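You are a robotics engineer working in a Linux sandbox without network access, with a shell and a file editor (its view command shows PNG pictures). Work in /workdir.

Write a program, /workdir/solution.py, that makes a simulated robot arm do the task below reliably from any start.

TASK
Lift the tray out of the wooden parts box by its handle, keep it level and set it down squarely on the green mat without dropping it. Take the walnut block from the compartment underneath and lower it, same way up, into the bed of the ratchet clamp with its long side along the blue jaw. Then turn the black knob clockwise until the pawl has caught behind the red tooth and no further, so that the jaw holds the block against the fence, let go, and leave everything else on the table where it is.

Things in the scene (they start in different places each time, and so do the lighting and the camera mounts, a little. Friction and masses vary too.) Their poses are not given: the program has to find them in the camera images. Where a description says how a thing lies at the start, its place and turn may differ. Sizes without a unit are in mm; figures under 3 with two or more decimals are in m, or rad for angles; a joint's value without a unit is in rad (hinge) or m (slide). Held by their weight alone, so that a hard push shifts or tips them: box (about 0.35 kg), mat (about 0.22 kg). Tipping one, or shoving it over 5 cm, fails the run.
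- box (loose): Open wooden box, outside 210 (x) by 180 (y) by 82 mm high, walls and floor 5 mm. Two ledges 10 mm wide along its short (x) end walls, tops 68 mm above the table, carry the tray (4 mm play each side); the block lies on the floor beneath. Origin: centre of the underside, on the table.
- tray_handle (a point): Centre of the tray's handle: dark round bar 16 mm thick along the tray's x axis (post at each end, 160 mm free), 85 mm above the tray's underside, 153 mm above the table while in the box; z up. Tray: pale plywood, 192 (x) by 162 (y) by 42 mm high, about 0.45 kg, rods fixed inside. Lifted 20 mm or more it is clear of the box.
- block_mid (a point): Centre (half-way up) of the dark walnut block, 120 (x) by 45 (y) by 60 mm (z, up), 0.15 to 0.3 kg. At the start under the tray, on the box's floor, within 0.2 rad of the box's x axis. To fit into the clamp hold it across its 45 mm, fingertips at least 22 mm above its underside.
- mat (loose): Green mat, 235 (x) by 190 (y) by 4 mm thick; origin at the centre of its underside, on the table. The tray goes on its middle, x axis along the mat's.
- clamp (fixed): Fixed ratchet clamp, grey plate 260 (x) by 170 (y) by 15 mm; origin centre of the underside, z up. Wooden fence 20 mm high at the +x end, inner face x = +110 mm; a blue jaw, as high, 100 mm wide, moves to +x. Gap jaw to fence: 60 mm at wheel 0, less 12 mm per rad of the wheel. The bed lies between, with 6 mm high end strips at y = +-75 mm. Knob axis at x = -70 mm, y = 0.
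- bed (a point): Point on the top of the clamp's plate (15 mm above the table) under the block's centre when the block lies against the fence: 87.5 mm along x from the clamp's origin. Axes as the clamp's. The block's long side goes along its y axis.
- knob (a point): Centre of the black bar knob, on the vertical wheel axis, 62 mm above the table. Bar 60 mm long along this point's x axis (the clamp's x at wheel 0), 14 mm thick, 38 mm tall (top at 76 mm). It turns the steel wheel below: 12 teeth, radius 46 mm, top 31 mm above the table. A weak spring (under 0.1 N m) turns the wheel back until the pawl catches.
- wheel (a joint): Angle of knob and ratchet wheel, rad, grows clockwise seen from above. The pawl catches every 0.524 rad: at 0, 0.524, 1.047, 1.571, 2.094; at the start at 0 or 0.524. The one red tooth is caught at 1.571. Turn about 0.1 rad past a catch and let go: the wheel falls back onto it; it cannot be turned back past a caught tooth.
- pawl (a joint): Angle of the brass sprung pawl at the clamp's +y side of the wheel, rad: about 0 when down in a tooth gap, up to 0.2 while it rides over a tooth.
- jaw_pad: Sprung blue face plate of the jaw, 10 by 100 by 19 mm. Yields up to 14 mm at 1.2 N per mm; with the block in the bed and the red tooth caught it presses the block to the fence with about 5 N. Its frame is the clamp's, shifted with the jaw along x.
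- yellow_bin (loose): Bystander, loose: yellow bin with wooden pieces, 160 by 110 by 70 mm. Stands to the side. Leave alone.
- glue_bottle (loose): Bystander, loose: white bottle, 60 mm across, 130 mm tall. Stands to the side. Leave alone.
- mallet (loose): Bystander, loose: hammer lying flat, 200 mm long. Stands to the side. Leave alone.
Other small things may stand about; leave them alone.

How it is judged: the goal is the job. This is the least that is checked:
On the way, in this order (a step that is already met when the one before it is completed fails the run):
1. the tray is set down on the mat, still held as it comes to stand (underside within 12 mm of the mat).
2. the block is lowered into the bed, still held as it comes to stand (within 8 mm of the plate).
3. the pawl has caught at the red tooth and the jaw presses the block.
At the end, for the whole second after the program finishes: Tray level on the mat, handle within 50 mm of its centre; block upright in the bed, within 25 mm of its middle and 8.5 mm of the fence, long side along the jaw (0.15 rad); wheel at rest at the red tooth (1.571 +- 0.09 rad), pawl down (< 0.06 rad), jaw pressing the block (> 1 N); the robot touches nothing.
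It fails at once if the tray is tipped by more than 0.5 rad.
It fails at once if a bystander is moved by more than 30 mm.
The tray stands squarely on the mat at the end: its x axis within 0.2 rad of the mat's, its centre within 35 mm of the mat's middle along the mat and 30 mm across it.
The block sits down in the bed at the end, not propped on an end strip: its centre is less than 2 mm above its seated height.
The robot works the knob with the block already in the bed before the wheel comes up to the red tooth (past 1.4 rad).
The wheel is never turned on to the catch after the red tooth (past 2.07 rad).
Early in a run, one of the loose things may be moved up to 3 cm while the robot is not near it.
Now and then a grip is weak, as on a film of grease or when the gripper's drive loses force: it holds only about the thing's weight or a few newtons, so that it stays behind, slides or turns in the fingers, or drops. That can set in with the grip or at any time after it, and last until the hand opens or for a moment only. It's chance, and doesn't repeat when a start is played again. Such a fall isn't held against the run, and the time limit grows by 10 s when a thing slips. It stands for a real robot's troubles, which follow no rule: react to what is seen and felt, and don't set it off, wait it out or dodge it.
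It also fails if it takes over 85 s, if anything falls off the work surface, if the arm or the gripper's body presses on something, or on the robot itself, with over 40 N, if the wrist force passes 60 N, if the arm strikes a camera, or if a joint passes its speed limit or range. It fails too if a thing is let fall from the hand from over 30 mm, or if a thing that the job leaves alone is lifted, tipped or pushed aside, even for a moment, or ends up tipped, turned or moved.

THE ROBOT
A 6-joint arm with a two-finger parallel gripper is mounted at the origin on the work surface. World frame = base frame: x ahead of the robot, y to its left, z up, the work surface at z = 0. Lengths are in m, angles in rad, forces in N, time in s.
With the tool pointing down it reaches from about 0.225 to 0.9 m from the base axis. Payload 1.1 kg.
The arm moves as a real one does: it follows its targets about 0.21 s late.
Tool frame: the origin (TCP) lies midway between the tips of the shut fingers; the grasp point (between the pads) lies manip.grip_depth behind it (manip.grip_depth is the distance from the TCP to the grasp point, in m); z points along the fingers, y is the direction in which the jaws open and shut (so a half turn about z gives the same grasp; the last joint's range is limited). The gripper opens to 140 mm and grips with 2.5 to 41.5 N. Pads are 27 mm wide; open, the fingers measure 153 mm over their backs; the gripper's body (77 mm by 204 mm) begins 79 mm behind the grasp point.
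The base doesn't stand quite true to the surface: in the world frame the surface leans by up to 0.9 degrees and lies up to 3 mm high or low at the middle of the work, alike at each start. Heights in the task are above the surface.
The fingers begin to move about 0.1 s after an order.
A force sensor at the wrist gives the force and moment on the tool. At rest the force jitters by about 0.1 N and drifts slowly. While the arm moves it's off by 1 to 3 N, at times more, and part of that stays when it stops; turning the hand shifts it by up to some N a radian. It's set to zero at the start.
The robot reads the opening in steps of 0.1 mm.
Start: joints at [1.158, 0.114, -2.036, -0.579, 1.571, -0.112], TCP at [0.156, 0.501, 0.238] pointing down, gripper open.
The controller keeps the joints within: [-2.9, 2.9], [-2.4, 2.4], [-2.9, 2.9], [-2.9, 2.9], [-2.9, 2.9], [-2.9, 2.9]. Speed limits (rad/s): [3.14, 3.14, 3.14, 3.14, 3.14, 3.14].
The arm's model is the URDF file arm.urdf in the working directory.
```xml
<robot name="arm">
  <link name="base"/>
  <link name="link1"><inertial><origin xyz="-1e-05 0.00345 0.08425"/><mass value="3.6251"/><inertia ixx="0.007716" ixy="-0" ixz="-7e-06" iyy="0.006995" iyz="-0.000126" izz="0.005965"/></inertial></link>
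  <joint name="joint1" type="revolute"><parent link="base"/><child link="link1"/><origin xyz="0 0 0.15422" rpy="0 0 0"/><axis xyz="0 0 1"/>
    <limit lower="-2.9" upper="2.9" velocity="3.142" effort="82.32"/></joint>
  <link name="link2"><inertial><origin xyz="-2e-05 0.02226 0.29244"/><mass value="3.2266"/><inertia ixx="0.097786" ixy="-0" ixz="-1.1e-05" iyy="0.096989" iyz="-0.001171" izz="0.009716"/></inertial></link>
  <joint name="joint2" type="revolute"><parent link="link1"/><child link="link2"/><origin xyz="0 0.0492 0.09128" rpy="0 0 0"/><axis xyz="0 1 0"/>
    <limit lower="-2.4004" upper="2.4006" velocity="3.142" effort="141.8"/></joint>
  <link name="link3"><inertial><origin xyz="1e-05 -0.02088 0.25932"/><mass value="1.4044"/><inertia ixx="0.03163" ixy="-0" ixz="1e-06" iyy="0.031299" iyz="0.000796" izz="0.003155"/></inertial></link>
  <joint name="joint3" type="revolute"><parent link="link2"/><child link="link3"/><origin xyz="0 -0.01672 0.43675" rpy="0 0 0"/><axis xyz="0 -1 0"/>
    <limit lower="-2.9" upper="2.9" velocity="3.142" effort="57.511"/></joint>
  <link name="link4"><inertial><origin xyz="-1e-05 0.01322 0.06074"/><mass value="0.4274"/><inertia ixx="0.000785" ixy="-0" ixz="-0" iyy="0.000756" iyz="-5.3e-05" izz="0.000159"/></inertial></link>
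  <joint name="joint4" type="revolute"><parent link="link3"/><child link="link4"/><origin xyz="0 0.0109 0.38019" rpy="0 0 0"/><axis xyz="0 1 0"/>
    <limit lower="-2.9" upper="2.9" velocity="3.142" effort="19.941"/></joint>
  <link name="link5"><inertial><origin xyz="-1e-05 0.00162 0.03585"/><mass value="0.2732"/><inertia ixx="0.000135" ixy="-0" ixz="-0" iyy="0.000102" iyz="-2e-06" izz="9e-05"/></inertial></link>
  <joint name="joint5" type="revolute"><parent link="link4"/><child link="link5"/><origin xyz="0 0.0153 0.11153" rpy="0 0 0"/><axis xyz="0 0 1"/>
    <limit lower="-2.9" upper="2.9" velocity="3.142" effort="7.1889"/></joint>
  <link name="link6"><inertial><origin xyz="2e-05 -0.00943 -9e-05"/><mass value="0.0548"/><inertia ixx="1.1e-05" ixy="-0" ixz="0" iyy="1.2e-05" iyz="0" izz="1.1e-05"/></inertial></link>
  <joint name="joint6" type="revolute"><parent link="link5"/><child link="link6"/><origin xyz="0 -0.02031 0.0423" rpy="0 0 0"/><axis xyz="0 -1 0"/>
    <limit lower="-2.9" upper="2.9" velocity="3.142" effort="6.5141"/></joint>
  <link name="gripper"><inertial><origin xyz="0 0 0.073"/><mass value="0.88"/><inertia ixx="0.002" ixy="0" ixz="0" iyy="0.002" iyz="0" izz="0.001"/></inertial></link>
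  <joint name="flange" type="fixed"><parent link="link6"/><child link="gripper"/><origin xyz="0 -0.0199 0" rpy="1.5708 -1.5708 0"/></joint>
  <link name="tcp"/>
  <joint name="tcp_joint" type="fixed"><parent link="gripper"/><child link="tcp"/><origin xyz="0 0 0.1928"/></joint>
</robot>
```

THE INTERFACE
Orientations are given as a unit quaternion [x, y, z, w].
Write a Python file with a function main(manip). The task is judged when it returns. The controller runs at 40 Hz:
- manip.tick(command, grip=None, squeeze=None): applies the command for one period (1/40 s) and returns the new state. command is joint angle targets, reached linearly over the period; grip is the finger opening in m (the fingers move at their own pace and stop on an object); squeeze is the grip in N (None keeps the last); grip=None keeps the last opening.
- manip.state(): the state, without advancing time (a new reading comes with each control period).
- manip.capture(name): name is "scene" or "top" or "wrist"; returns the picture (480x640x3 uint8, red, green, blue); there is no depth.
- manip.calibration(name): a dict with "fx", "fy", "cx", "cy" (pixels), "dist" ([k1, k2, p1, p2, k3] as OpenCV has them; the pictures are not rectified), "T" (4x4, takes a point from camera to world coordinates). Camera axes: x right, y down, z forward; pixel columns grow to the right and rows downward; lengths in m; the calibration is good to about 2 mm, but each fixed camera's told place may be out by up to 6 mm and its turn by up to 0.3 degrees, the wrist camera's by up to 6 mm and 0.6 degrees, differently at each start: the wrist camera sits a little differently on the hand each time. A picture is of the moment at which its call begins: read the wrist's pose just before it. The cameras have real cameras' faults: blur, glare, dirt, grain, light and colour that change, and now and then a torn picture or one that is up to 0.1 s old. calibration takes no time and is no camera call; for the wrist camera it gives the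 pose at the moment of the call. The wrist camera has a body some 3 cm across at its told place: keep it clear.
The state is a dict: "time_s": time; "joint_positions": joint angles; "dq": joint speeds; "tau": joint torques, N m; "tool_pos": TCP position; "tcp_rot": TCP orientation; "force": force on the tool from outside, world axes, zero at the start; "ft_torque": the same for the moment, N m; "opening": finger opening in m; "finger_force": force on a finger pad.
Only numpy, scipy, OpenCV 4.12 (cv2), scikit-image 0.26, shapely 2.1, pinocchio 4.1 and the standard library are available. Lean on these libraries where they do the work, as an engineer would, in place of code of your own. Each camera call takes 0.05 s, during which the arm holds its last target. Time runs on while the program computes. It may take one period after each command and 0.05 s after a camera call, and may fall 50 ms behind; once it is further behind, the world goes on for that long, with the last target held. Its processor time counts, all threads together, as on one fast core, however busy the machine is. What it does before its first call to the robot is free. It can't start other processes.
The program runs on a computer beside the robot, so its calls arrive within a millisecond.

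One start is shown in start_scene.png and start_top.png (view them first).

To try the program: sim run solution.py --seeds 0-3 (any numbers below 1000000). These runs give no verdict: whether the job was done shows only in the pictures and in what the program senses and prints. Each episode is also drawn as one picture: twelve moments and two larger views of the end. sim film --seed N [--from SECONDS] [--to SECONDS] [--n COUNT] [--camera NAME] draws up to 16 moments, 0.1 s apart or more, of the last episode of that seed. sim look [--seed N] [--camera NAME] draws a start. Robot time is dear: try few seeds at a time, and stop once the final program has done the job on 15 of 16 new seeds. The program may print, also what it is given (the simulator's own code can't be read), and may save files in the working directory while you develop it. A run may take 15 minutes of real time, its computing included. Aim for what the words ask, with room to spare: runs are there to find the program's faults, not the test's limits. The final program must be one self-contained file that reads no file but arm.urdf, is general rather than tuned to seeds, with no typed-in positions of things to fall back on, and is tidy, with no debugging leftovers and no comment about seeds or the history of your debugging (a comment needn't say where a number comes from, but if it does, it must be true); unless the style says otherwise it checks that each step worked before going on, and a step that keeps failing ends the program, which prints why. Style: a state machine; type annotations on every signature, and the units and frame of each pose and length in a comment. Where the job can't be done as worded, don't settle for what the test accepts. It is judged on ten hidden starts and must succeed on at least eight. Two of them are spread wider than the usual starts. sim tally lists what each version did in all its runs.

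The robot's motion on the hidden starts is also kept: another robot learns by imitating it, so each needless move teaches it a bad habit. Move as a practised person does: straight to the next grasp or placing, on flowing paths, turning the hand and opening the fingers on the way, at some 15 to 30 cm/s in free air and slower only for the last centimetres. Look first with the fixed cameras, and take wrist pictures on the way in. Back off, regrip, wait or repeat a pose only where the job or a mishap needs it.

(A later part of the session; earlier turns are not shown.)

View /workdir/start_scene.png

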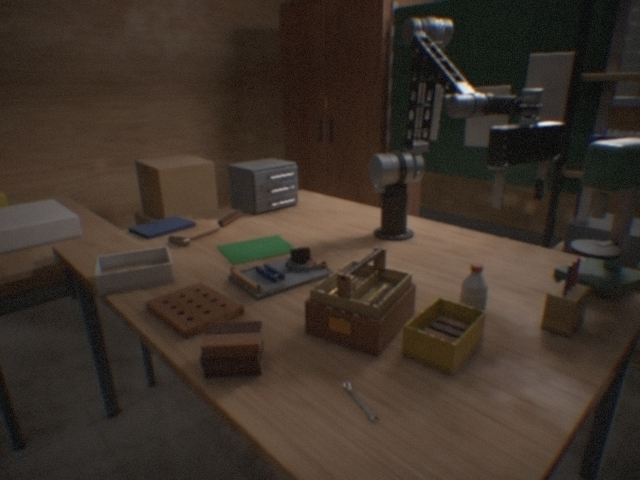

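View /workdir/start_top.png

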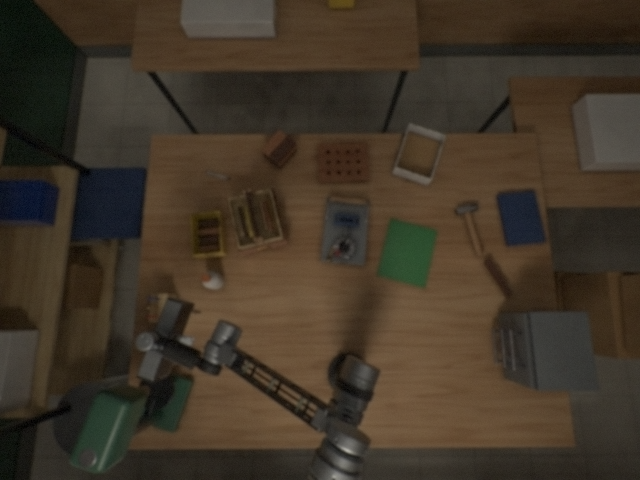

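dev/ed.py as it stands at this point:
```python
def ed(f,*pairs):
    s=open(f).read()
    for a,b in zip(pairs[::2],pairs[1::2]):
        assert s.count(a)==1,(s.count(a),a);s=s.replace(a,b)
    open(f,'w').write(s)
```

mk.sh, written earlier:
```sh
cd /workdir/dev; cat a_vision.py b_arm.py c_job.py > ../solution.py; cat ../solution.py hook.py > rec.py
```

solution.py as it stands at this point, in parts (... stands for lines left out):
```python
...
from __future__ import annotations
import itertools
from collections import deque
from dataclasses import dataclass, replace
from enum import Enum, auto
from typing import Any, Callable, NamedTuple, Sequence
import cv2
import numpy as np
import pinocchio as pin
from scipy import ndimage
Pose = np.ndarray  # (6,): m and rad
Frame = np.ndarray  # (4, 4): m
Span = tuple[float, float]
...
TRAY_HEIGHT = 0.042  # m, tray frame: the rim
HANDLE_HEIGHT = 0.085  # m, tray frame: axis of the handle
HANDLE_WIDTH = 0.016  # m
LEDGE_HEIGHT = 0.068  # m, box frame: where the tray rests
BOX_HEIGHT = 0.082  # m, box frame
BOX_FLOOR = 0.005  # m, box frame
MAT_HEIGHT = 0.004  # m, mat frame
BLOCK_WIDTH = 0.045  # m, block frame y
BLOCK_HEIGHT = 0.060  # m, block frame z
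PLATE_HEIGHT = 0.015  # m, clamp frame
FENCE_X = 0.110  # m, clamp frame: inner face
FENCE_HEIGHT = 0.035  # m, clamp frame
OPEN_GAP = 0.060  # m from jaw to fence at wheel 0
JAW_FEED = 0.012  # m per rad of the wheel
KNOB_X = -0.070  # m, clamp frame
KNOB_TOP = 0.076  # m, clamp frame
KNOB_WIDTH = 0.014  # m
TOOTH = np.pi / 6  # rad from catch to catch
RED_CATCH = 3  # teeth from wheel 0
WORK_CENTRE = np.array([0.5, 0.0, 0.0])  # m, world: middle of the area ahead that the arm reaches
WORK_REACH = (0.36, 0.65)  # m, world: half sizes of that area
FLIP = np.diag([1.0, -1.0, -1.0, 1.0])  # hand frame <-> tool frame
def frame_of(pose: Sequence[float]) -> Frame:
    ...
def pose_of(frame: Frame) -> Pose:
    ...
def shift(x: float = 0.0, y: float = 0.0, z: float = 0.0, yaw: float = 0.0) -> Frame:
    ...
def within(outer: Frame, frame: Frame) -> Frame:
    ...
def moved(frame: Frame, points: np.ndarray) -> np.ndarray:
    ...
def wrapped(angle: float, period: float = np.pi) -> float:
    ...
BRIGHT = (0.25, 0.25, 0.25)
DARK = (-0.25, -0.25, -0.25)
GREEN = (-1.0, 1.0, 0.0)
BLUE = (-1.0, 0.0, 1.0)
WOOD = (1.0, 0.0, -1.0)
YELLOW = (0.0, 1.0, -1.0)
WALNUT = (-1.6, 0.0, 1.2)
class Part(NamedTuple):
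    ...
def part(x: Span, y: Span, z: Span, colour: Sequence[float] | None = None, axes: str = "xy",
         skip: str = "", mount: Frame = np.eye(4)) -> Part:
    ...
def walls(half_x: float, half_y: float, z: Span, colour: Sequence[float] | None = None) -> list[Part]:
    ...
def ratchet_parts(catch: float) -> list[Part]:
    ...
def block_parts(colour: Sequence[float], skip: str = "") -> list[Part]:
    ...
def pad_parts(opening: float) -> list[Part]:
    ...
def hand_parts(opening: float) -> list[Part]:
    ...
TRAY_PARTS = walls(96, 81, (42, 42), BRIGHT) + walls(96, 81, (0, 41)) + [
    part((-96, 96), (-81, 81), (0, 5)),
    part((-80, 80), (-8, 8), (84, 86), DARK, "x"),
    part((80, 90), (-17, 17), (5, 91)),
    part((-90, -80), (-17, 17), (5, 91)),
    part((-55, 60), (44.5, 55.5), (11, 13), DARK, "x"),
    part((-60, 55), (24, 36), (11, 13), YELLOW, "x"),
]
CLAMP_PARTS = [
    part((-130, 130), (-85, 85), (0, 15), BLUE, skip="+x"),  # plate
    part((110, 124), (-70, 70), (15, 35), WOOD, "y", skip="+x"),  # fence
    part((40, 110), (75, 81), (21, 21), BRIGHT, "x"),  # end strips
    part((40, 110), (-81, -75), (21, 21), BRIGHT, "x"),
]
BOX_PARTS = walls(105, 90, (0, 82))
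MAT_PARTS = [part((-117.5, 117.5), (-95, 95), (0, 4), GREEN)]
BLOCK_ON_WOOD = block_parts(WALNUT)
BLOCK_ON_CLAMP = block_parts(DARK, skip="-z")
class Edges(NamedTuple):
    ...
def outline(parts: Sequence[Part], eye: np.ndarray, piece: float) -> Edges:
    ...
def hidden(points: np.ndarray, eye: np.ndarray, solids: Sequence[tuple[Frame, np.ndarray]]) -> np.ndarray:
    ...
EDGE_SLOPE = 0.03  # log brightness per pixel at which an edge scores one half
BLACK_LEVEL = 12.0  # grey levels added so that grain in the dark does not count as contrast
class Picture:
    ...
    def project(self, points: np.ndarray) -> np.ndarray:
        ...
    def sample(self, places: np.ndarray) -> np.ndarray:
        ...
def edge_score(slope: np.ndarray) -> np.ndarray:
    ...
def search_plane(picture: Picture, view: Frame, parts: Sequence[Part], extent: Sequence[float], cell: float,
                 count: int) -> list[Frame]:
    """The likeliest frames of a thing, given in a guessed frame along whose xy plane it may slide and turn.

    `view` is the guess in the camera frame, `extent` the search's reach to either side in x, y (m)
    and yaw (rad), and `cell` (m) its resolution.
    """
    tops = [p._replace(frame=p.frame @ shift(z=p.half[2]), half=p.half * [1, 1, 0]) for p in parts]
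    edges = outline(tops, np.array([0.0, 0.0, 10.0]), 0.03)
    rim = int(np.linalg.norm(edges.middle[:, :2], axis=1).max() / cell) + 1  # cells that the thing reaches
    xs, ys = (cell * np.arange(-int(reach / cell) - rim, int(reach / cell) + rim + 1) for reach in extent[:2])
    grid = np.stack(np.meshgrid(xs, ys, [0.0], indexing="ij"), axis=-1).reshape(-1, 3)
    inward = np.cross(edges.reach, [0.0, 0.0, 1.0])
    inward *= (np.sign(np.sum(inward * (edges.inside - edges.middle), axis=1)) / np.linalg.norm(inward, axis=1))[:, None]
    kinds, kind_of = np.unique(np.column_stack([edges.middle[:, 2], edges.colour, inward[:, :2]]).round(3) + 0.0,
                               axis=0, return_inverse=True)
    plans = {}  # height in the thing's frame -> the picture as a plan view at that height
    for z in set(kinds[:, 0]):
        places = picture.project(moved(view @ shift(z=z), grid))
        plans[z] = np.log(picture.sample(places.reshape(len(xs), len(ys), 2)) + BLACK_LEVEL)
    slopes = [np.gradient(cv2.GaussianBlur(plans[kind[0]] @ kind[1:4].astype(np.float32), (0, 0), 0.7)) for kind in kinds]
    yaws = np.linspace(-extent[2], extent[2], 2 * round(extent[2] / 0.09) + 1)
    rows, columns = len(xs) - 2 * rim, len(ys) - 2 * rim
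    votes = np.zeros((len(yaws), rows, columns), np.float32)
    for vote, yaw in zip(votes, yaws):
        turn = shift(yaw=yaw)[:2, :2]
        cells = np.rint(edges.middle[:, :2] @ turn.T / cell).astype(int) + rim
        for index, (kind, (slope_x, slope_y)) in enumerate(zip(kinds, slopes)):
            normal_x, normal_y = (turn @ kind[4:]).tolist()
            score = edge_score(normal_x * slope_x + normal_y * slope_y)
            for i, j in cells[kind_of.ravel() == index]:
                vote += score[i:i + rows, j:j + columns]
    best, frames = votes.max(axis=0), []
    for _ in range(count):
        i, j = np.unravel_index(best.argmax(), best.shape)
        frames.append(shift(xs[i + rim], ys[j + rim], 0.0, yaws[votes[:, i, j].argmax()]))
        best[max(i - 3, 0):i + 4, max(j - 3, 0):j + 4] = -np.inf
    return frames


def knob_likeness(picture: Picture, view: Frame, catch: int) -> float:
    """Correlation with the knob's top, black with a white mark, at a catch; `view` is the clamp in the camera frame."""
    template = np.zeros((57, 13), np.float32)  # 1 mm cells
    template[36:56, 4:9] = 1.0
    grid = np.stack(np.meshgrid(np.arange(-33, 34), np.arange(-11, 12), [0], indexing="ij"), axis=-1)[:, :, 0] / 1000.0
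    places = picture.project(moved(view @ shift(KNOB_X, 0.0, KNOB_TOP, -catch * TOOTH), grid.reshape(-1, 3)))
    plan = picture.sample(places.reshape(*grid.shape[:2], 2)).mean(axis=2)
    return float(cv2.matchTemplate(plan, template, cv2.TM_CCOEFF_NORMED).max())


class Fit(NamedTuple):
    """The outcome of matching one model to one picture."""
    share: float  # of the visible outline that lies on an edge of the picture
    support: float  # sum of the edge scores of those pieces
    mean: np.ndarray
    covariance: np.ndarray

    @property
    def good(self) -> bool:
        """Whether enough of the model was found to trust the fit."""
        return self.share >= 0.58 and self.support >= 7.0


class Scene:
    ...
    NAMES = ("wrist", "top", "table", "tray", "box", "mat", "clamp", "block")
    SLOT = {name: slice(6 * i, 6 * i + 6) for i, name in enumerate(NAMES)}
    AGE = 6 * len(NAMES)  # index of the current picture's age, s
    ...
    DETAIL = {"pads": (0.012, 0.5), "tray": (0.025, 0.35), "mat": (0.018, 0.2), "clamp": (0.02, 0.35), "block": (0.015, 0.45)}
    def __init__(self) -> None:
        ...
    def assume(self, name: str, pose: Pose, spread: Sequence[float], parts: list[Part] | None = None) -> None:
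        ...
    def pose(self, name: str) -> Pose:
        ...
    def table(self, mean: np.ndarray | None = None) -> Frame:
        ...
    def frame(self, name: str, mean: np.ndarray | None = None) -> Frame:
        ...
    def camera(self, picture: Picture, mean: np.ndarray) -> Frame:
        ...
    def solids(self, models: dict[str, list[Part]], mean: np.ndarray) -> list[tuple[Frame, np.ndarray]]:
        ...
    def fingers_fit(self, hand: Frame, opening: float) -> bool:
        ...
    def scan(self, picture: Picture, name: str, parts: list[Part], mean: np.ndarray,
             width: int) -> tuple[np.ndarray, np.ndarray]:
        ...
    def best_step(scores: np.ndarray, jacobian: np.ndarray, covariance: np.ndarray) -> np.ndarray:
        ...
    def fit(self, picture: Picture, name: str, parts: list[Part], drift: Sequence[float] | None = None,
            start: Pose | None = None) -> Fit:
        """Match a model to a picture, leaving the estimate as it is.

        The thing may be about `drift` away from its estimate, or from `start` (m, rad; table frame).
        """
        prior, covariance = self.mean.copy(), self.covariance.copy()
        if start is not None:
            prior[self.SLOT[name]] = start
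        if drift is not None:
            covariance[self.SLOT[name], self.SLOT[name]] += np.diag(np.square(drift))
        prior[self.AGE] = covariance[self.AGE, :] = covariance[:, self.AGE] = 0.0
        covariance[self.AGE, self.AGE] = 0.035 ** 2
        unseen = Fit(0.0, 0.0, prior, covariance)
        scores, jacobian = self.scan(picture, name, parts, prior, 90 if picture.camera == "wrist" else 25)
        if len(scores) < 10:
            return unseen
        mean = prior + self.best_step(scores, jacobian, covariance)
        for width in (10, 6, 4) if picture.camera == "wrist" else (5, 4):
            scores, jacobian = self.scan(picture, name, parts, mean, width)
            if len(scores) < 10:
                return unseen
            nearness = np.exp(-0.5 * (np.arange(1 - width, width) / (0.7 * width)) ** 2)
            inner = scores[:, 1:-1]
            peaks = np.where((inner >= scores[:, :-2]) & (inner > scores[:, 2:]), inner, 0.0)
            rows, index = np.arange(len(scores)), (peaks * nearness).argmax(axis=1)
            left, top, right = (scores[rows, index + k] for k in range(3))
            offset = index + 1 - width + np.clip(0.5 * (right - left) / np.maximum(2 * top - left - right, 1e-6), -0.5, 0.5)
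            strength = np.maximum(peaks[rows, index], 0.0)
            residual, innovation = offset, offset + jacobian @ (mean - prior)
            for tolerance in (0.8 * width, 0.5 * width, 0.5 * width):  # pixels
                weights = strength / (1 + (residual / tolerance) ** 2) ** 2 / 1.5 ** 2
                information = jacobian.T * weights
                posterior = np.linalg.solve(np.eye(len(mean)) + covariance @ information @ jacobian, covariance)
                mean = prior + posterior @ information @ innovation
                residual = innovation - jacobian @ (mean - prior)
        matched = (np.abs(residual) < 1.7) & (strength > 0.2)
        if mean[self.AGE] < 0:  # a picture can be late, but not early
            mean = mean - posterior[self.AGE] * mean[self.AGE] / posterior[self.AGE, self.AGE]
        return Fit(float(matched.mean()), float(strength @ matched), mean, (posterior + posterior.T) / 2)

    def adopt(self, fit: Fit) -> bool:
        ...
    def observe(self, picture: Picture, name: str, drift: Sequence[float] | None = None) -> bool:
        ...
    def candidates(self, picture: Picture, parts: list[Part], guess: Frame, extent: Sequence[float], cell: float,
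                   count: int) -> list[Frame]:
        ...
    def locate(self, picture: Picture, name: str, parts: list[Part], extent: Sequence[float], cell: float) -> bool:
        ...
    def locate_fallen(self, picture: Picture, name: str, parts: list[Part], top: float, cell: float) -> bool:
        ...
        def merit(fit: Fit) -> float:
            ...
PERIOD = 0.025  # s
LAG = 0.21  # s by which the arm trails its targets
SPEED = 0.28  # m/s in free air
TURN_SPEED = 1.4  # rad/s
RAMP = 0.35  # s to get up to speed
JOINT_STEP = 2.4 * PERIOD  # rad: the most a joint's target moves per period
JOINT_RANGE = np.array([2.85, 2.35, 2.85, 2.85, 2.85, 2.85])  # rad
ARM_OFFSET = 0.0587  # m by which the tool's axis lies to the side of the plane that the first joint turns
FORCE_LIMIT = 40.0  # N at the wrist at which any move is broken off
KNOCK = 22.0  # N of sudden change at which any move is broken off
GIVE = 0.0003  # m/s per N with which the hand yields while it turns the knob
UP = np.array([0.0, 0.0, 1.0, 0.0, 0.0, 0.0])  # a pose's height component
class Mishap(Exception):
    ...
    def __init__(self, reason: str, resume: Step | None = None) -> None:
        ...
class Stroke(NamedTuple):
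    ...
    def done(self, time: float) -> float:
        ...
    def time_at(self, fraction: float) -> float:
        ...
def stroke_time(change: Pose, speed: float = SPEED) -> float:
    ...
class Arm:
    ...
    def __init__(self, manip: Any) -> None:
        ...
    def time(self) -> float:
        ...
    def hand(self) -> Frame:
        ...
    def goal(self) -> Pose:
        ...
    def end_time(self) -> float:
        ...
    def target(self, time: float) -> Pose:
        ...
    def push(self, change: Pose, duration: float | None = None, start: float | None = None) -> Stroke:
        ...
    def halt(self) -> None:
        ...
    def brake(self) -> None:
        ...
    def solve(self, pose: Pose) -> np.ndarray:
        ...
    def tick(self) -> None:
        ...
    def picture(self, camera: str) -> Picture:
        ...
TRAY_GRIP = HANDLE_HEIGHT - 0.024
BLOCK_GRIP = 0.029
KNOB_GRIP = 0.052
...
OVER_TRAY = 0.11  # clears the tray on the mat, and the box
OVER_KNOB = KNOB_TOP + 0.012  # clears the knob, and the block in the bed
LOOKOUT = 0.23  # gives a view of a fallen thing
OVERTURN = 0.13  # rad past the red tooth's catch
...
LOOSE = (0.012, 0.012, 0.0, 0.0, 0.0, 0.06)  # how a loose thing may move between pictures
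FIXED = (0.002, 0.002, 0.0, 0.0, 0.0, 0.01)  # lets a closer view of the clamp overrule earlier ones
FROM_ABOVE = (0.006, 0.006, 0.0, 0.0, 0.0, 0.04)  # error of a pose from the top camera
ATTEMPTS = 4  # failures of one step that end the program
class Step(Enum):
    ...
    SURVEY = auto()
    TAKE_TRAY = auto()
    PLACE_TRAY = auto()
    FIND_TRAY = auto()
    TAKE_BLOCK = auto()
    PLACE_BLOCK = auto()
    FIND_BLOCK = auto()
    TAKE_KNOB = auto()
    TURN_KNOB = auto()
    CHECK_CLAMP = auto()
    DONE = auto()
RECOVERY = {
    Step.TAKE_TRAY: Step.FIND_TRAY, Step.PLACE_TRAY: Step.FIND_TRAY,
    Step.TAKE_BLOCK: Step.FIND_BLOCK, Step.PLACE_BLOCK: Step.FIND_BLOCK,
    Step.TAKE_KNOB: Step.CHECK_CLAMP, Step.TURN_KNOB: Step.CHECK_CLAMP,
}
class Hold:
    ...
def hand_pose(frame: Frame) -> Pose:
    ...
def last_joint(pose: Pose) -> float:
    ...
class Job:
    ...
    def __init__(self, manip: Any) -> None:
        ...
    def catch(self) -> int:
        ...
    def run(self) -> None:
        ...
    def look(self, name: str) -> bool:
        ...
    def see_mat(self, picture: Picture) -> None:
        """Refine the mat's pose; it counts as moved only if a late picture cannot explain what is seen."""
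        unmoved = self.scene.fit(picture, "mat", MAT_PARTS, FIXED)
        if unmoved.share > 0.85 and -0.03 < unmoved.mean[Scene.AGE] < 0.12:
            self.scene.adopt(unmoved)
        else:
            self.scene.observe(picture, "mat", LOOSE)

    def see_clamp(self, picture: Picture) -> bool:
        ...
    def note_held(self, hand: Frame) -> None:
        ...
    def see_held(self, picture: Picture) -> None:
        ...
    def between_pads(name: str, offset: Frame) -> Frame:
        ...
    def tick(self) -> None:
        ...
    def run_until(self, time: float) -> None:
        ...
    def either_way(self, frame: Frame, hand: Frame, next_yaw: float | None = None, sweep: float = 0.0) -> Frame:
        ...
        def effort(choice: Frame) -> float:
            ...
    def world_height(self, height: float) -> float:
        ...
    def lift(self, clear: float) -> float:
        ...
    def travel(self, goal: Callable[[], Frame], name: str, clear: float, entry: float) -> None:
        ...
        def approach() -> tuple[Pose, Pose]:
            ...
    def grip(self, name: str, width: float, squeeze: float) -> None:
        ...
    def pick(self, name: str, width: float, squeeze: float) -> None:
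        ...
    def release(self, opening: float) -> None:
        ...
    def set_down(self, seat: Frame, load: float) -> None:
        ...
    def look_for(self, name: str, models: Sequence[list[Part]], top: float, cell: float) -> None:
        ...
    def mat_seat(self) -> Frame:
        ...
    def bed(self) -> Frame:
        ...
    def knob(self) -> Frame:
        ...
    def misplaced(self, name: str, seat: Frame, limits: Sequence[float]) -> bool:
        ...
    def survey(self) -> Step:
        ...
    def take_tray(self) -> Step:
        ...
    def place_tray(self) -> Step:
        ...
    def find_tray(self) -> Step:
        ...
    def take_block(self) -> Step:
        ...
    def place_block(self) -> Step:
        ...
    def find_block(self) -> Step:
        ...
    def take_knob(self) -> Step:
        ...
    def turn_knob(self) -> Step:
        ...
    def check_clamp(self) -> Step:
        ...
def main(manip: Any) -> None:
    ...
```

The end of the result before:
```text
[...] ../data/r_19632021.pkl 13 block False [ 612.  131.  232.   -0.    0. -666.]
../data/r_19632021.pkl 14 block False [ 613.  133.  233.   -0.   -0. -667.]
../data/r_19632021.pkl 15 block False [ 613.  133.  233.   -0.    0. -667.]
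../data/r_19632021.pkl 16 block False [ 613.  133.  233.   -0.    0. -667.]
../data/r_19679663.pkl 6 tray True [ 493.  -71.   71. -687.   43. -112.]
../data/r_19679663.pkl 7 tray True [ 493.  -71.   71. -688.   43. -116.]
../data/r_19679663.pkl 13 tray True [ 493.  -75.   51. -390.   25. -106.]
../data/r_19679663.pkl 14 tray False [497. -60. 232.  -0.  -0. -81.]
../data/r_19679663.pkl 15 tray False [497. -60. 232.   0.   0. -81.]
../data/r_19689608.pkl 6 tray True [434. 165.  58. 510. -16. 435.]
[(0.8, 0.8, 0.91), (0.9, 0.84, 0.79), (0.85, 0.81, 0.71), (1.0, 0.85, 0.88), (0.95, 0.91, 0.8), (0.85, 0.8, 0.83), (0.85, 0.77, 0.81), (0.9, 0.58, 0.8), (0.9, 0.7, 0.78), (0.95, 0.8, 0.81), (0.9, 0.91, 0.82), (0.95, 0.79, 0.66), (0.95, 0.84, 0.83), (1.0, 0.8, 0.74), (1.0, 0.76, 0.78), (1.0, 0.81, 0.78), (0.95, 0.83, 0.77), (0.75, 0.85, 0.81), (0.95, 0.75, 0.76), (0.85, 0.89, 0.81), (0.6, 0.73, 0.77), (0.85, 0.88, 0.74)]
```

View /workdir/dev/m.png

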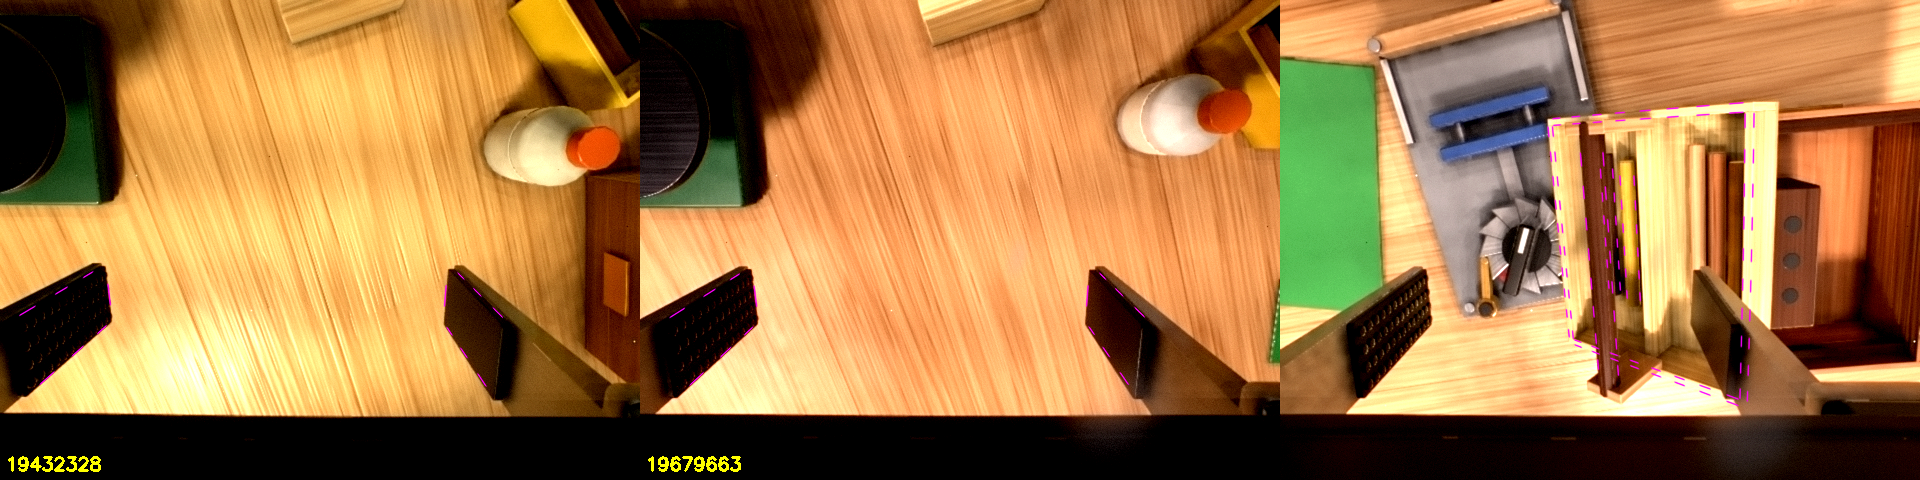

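```bash
cd /workdir/dev; python - <<'E'
from ed import ed
ed('a_vision.py','''
    @property
    def good(self) -> bool:
        """Whether enough of the model was found to trust the fit."""
        return self.share >= 0.58 and self.support >= 7.0
''','','''    share: float  #''','''    good: bool  # whether enough of the model was found to trust the fit
    share: float  #''','Fit(0.0, 0.0, prior','Fit(False, 0.0, 0.0, prior',
'''        return Fit(float(matched.mean()), float(strength @ matched), mean,''','''        share, support = float(matched.mean()), float(strength @ matched)
        needed = 0.45 if picture.camera == "top" or name == "pads" else 0.58  # fine edges are lost far off or in the dark
        return Fit(share >= needed and support >= 7.0, share, support, mean,''','best[max(i - 3, 0):i + 4, max(j - 3, 0):j + 4]','best[max(i - 5, 0):i + 6, max(j - 5, 0):j + 6]')
ed('c_job.py','-0.03 < unmoved.mean[Scene.AGE] < 0.12','unmoved.mean[Scene.AGE] < 0.12')
import pickle,numpy as np,cv2
im=np.full((600,1600,3),255,'uint8')
for k,n in enumerate(('19271744','19534209')):
    r=pickle.load(open('../data/r_%s.pkl'%n,'rb'));t=np.array([l[3]['time_s'] for l in r['log']]);p=np.array([l[3]['tool_pos'] for l in r['log']]);v=np.linalg.norm(np.diff(p,axis=0),axis=1)/np.diff(t)
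    for y,c in((v,(255,0,0)),(p[1:,2],(0,0,255)),(np.array([l[3]['opening'] for l in r['log']])[1:],(0,150,0)),(v*0+.3,(200,200,200))):cv2.polylines(im,[np.c_[t[1:]*68,290+300*k-y*700].astype('i4')],False,c)
cv2.imwrite('m.png',im)
E
sh mk.sh; awk 'length>120{print FILENAME":"NR": "length}' ../solution.py; sed -n '/the job$/,$p' ../solution.py | head -330
```

View /workdir/dev/m.png

```text
../solution.py:271: 121
../solution.py:278: 122
../solution.py:324: 126
../solution.py:399: 126
../solution.py:462: 124
../solution.py:475: 122
../solution.py:575: 125
../solution.py:1053: 126
../solution.py:1091: 125
# ---------------------------------------------------------------------------- the job

# Heights of the TCP in m, in the frame of the tray, the block and the clamp.
TRAY_GRIP = HANDLE_HEIGHT - 0.024
BLOCK_GRIP = 0.029
KNOB_GRIP = 0.052
# Heights of the TCP in m, table frame.
OVER_TRAY = 0.11  # clears the tray on the mat, and the box
OVER_KNOB = KNOB_TOP + 0.012  # clears the knob, and the block in the bed
LOOKOUT = 0.23  # gives a view of a fallen thing
OVERTURN = 0.13  # rad past the red tooth's catch
# Standard deviations of a pose; m and rad, table frame.
LOOSE = (0.012, 0.012, 0.0, 0.0, 0.0, 0.06)  # how a loose thing may move between pictures
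FIXED = (0.002, 0.002, 0.0, 0.0, 0.0, 0.01)  # lets a closer view of the clamp overrule earlier ones
FROM_ABOVE = (0.006, 0.006, 0.0, 0.0, 0.0, 0.04)  # error of a pose from the top camera
ATTEMPTS = 4  # failures of one step that end the program


class Step(Enum):
    """The states of the job."""
    SURVEY = auto()
    TAKE_TRAY = auto()
    PLACE_TRAY = auto()
    FIND_TRAY = auto()
    TAKE_BLOCK = auto()
    PLACE_BLOCK = auto()
    FIND_BLOCK = auto()
    TAKE_KNOB = auto()
    TURN_KNOB = auto()
    CHECK_CLAMP = auto()
    DONE = auto()


# Where the job goes on after a mishap that leaves the hand empty. Other steps are tried again.
RECOVERY = {
    Step.TAKE_TRAY: Step.FIND_TRAY, Step.PLACE_TRAY: Step.FIND_TRAY,
    Step.TAKE_BLOCK: Step.FIND_BLOCK, Step.PLACE_BLOCK: Step.FIND_BLOCK,
    Step.TAKE_KNOB: Step.CHECK_CLAMP, Step.TURN_KNOB: Step.CHECK_CLAMP,
}


@dataclass
class Hold:
    """What is between the fingers."""
    name: str
    width: float  # m, the opening when the grip was taken
    offset: Frame  # the thing in the hand frame


def hand_pose(frame: Frame) -> Pose:
    """The pose (world) of a hand frame (world), its yaw unwrapped to suit the last joint."""
    pose = pose_of(frame)
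    pose[5] += last_joint(pose) - wrapped(last_joint(pose), 2 * np.pi)
    return pose


def last_joint(pose: Pose) -> float:
    """The last joint's angle (rad) for an upright hand pose (world)."""
    return np.arctan2(pose[1], pose[0]) - np.arcsin(ARM_OFFSET / np.hypot(pose[0], pose[1])) - pose[5]


class Job:
    """The state machine: each step is a method that returns the next step or raises a Mishap."""

    def __init__(self, manip: Any) -> None:
        self.arm = Arm(manip)
        self.scene = Scene()
        self.hold: Hold | None = None
        self.evidence = {0: 0.0, 1: 0.0}  # catch on which the wheel may be resting -> the pictures' support

    @property
    def catch(self) -> int:
        """The catch on which the wheel most likely rests."""
        return max(self.evidence, key=self.evidence.get)

    def run(self) -> None:
        """Work through the steps until the job is done or one of them keeps failing."""
        step, failures = Step.SURVEY, dict.fromkeys(Step, 0)
        while step is not Step.DONE:
            try:
                step = getattr(self, step.name.lower())()
            except Mishap as mishap:
                print(f"{self.arm.time:.1f} s, {step.name}: {mishap}")
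                failures[step] += 1
                if failures[step] >= ATTEMPTS:
                    print(f"Stopped: {step.name} failed {ATTEMPTS} times.")
                    return
                if not self.hold:
                    step = mishap.resume or RECOVERY.get(step, step)
        print(f"Done after {self.arm.time:.1f} s.")

    # ------------------------------------------------------------------ looking

    def look(self, name: str) -> bool:
        """Take a wrist picture on the way to `name`; says whether its pose is now known well enough."""
        picture = self.arm.picture("wrist")
        if self.hold:
            self.see_held(picture)
        if name == "clamp":
            return self.see_clamp(picture)
        if name == "block":
            return self.scene.locate(picture, name, self.scene.parts[name], (0.05, 0.045, 0.27), 0.0017)
        if name == "mat":
            self.see_mat(picture)
            return True  # if the carried tray hides it, the top camera has shown it well enough
        return self.scene.observe(picture, name, LOOSE)

    def see_mat(self, picture: Picture) -> None:
        """Refine the mat's pose; it counts as moved only if a late picture cannot explain what is seen."""
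        unmoved = self.scene.fit(picture, "mat", MAT_PARTS, FIXED)
        if unmoved.share > 0.85 and unmoved.mean[Scene.AGE] < 0.12:
            self.scene.adopt(unmoved)
        else:
            self.scene.observe(picture, "mat", LOOSE)

    def see_clamp(self, picture: Picture) -> bool:
        """Refine the clamp's pose and weigh up the wheel's catch; says whether both are known."""
        models = {catch: CLAMP_PARTS + ratchet_parts(catch) for catch in self.evidence}
        fits = {catch: self.scene.fit(picture, "clamp", parts, FIXED) for catch, parts in models.items()}
        if not any(fit.good for fit in fits.values()) or not all(fit.support for fit in fits.values()):
            return False
        for catch, fit in fits.items():
            view = within(self.scene.camera(picture, fit.mean), self.scene.frame("clamp", fit.mean))
            self.evidence[catch] += knob_likeness(picture, view, catch) + fit.support / 30
        self.scene.parts["clamp"] = models[self.catch]
        second, best = sorted(self.evidence.values())[-2:]
        return self.scene.adopt(fits[self.catch]) and best - second > 0.25

    def note_held(self, hand: Frame) -> None:
        """Put the held thing where the hand (world) should have it."""
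        pose = pose_of(within(self.scene.table(), hand @ self.hold.offset))
        self.scene.assume(self.hold.name, pose, [0.005, 0.005, 0.008, 0.08, 0.08, 0.01])

    def see_held(self, picture: Picture) -> None:
        """Allow for the held thing having slid or turned in the fingers."""
        self.note_held(picture.hand)
        scene, name = self.scene, self.hold.name
        picture = replace(picture, twist=np.zeros(6))  # the thing moves with the camera
        for slide in (0.0, 0.011, 0.022):  # m
            fit = scene.fit(picture, name, scene.parts[name], start=scene.pose(name) - UP * slide)
            if fit.share > 0.7:
                offset = self.between_pads(name, within(picture.hand, scene.frame(name, fit.mean)))
                slip = pose_of(within(self.hold.offset, offset))
                if np.linalg.norm(slip[:3]) > 0.004 or np.linalg.norm(slip[3:5]) > 0.055:
                    self.hold.offset = offset
                return

    @staticmethod
    def between_pads(name: str, offset: Frame) -> Frame:
        """The nearest way for a thing (hand frame) to sit centred between the pads and parallel to them."""
        to_pads = shift(z=HANDLE_HEIGHT if name == "tray" else BLOCK_GRIP)
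        pose = pose_of(offset @ to_pads)
        pose[1] = 0.0
        pose[5] -= wrapped(pose[5])
        if name == "block":  # only the round handle can roll
            pose[3] = 0.0
        return frame_of(pose) @ np.linalg.inv(to_pads)

    # ------------------------------------------------------------------ moving

    def tick(self) -> None:
        """One control period, with a watch on the wrist force and on the grip."""
        arm = self.arm
        arm.tick()
        force, earlier = np.median(list(arm.forces)[-3:], axis=0), arm.forces[0]
        rising = np.linalg.norm(force) > np.linalg.norm(earlier) + 2.0
        if rising and (np.linalg.norm(force) > FORCE_LIMIT or np.linalg.norm(force - earlier) > KNOCK):
            arm.halt()
            raise Mishap("the hand ran into something")
        if self.hold and arm.state["opening"] < self.hold.width - 0.006:
            arm.brake()
            self.note_held(arm.hand)
            name, self.hold = self.hold.name, None
            raise Mishap(f"the {name} slipped out of the fingers")

    def run_until(self, time: float) -> None:
        """Follow the strokes until `time` (s)."""
        while self.arm.time < time:
            self.tick()

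    def either_way(self, frame: Frame, hand: Frame, next_yaw: float | None = None, sweep: float = 0.0) -> Frame:
        """`hand`, given in a symmetric `frame` (world), or the same after a half turn: whichever is handier.

        `next_yaw` (rad, world) is the hand's yaw at the goal after this one, and `sweep` (rad) is a
        clockwise turn for which the last joint must have room.
        """
        def effort(choice: Frame) -> float:
            pose = hand_pose(frame @ choice)
            turning = abs(pose[5] - self.arm.goal[5]) + (0.0 if next_yaw is None else abs(next_yaw - pose[5]))
            cramped = max(-last_joint(pose), last_joint(pose) + sweep) > JOINT_RANGE[5] - 0.08
            return turning + 0.4 * abs(last_joint(pose)) + 100.0 * cramped

        return min(hand, shift(yaw=np.pi) @ hand, key=effort)

    def world_height(self, height: float) -> float:
        """World z (m) of a height (m, table frame) at the hand's goal."""
        return moved(self.scene.table(), np.r_[self.arm.goal[:2], height])[2]

    def lift(self, clear: float) -> float:
        """Start rising to a little over `clear` (m, table frame); returns when (s) the TCP is ordered past it."""
        arm, level = self.arm, self.world_height(clear)
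        if arm.goal[2] < level + 0.02:
            rise = UP * (level + 0.025 - arm.goal[2])
            arm.push(rise, stroke_time(rise, 0.2 if self.hold else SPEED))
        time = arm.time
        while arm.target(time)[2] < level:
            time += PERIOD
        return time

    def travel(self, goal: Callable[[], Frame], name: str, clear: float, entry: float) -> None:
        """Rise, cross and come down to `goal` (hand frame, world) in one arc, steered by pictures of `name`.

        The TCP crosses no lower than `clear` (m, table frame) and is lined up by the time it is
        `entry` (m) above the goal. Returns while the hand is still slowing down.
        """
        arm = self.arm

        def approach() -> tuple[Pose, Pose]:
            """The level move and the descent along the fingers (both world) that remain to the goal."""
            frame = goal()
            rest = hand_pose(frame) - arm.goal
            down = np.r_[frame[:3, 2] * rest[2] / frame[2, 2], np.zeros(3)]
            return rest - down, down

        set_off = self.lift(clear)
        risen, (level, down) = arm.end_time, approach()
        arrival = set_off + arm.push(level, start=set_off).duration
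        descent = Stroke(down, 0.0, stroke_time(down, 0.2))
        descend_at = max(risen - 0.1, arrival + 0.2 - descent.time_at(1 - entry / max(-down[2], entry)))
        glances = [arrival + lead for lead in (-0.4, 0.0, 0.3) if arrival + lead > set_off + 0.3 or lead >= 0]
        seen = descending = False
        while glances or not descending:
            if glances and arm.time >= glances[0]:
                glances.pop(0)
                seen |= self.look(name)
                level, down = approach()
                change = level + down if descending else level
                arm.push(change, max(stroke_time(change), arrival - arm.time))
                if not seen and not glances:
                    if arm.time > arrival + 0.8:
                        raise Mishap(f"the wrist camera cannot make out the {name}")
                    glances.append(arm.time + 0.25)
            if seen and not descending and arm.time >= descend_at:
                arm.push(approach()[1], descent.duration)
                descending = True
            self.tick()
        self.run_until(arm.end_time - RAMP / 2)

    def grip(self, name: str, width: float, squeeze: float) -> None:
        """Close the fingers with `squeeze` (N) and check that they press on something about `width` (m) wide."""
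        arm = self.arm
        self.run_until(arm.end_time + 0.1)
        for _ in range(ATTEMPTS):
            arm.opening, arm.squeeze = 0.0, squeeze
            ordered, openings = arm.time, deque([arm.state["opening"]], maxlen=4)
            while arm.time < ordered + 0.3 or (np.ptp(openings) > 0.0003 and arm.time < ordered + 2.0):
                self.tick()
                openings.append(arm.state["opening"])
            if arm.state["finger_force"] > 0.5 * squeeze or openings[-1] < width / 2:
                break
            print(f"{arm.time:.1f} s: the grip on the {name} is weak, taking it again")
            self.release(openings[-1] + 0.015)
        if abs(arm.state["opening"] - width) > 0.005:
            raise Mishap(f"the fingers stand at {1000 * arm.state['opening']:.0f} mm and do not have the {name}")

    def pick(self, name: str, width: float, squeeze: float) -> None:
        """Grip a thing that is `width` (m) wide with `squeeze` (N), and note how it sits in the hand."""
        self.grip(name, width, squeeze)
        offset = self.between_pads(name, within(self.arm.hand, self.scene.frame(name)))
        self.hold = Hold(name, self.arm.state["opening"], offset)

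    def release(self, opening: float) -> None:
        """Open the fingers to `opening` (m) and wait until they are off the thing."""
        arm = self.arm
        if self.hold:
            self.note_held(arm.hand)
        self.hold, arm.opening = None, opening
        free, deadline = min(arm.state["opening"] + 0.008, opening - 0.002), arm.time + 1.5
        while arm.state["opening"] < free and arm.time < deadline:
            arm.tick()

    def set_down(self, seat: Frame, load: float) -> None:
        """Lower the held thing onto `seat` (its frame there, world) until the wrist feels `load` (N)."""
        arm, name = self.arm, self.hold.name
        way = within(seat, frame_of(arm.goal) @ self.hold.offset)[2, 3]
        down = np.r_[-seat[:3, 2], np.zeros(3)]
        approach = arm.push(down * (way - 0.006), stroke_time(down * way, 0.05))
        arm.push(down * 0.015, 1.2, approach.start + approach.duration - RAMP)
        deadline, loads = arm.end_time + LAG, [force[2] for force in arm.forces]
        while min(loads[-2:]) - np.median(loads) < load and arm.time < deadline:
            self.tick()
            loads.append(arm.forces[-1][2])
        arm.brake()
        arm.origin[2] = arm.hand[2, 3]
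        if abs(within(seat, arm.hand @ self.hold.offset)[2, 3]) > 0.006:
            self.see_held(arm.picture("wrist"))
            height = within(seat, arm.hand @ self.hold.offset)[2, 3]
            if height > 0.01:
                raise Mishap(f"the {name} met something {1000 * height:.0f} mm above its place")

    def look_for(self, name: str, models: Sequence[list[Part]], top: float, cell: float) -> None:
        """Go above a lost thing and find it by one of its models; `top` and `cell` (m) are as for locate_fallen."""
        arm = self.arm
        self.release(0.07)
        set_off = self.lift(LOOKOUT - 0.025)
        arm.push(np.r_[self.scene.pose(name)[:2], arm.goal[2], 0.0, 0.0, arm.goal[5]] - arm.goal, start=set_off)
        self.run_until(set_off)
        arm.opening = 0.11
        self.run_until(arm.end_time + LAG)
        picture = arm.picture("wrist")
        found = any(self.scene.locate_fallen(picture, name, parts, top, cell) for parts in models)
        self.tick()  # brings the clock up to date after the search
        if not found:
            raise Mishap(f"the {name} is not to be seen the right way up")

    # ------------------------------------------------------------------ places

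    def mat_seat(self) -> Frame:
        """The tray's place on the mat, world."""
        return self.scene.frame("mat") @ shift(z=MAT_HEIGHT)

    def bed(self) -> Frame:
        """The block's place midway between jaw and fence, world."""
        gap = max(OPEN_GAP - JAW_FEED * TOOTH * self.catch, BLOCK_WIDTH)
        return self.scene.frame("clamp") @ shift(FENCE_X - gap / 2, 0.0, PLATE_HEIGHT, np.pi / 2)

    def knob(self) -> Frame:
        """The hand frame (world) that grips the resting knob."""
        return self.scene.frame("clamp") @ shift(KNOB_X, 0.0, KNOB_GRIP, -TOOTH * self.catch)
```

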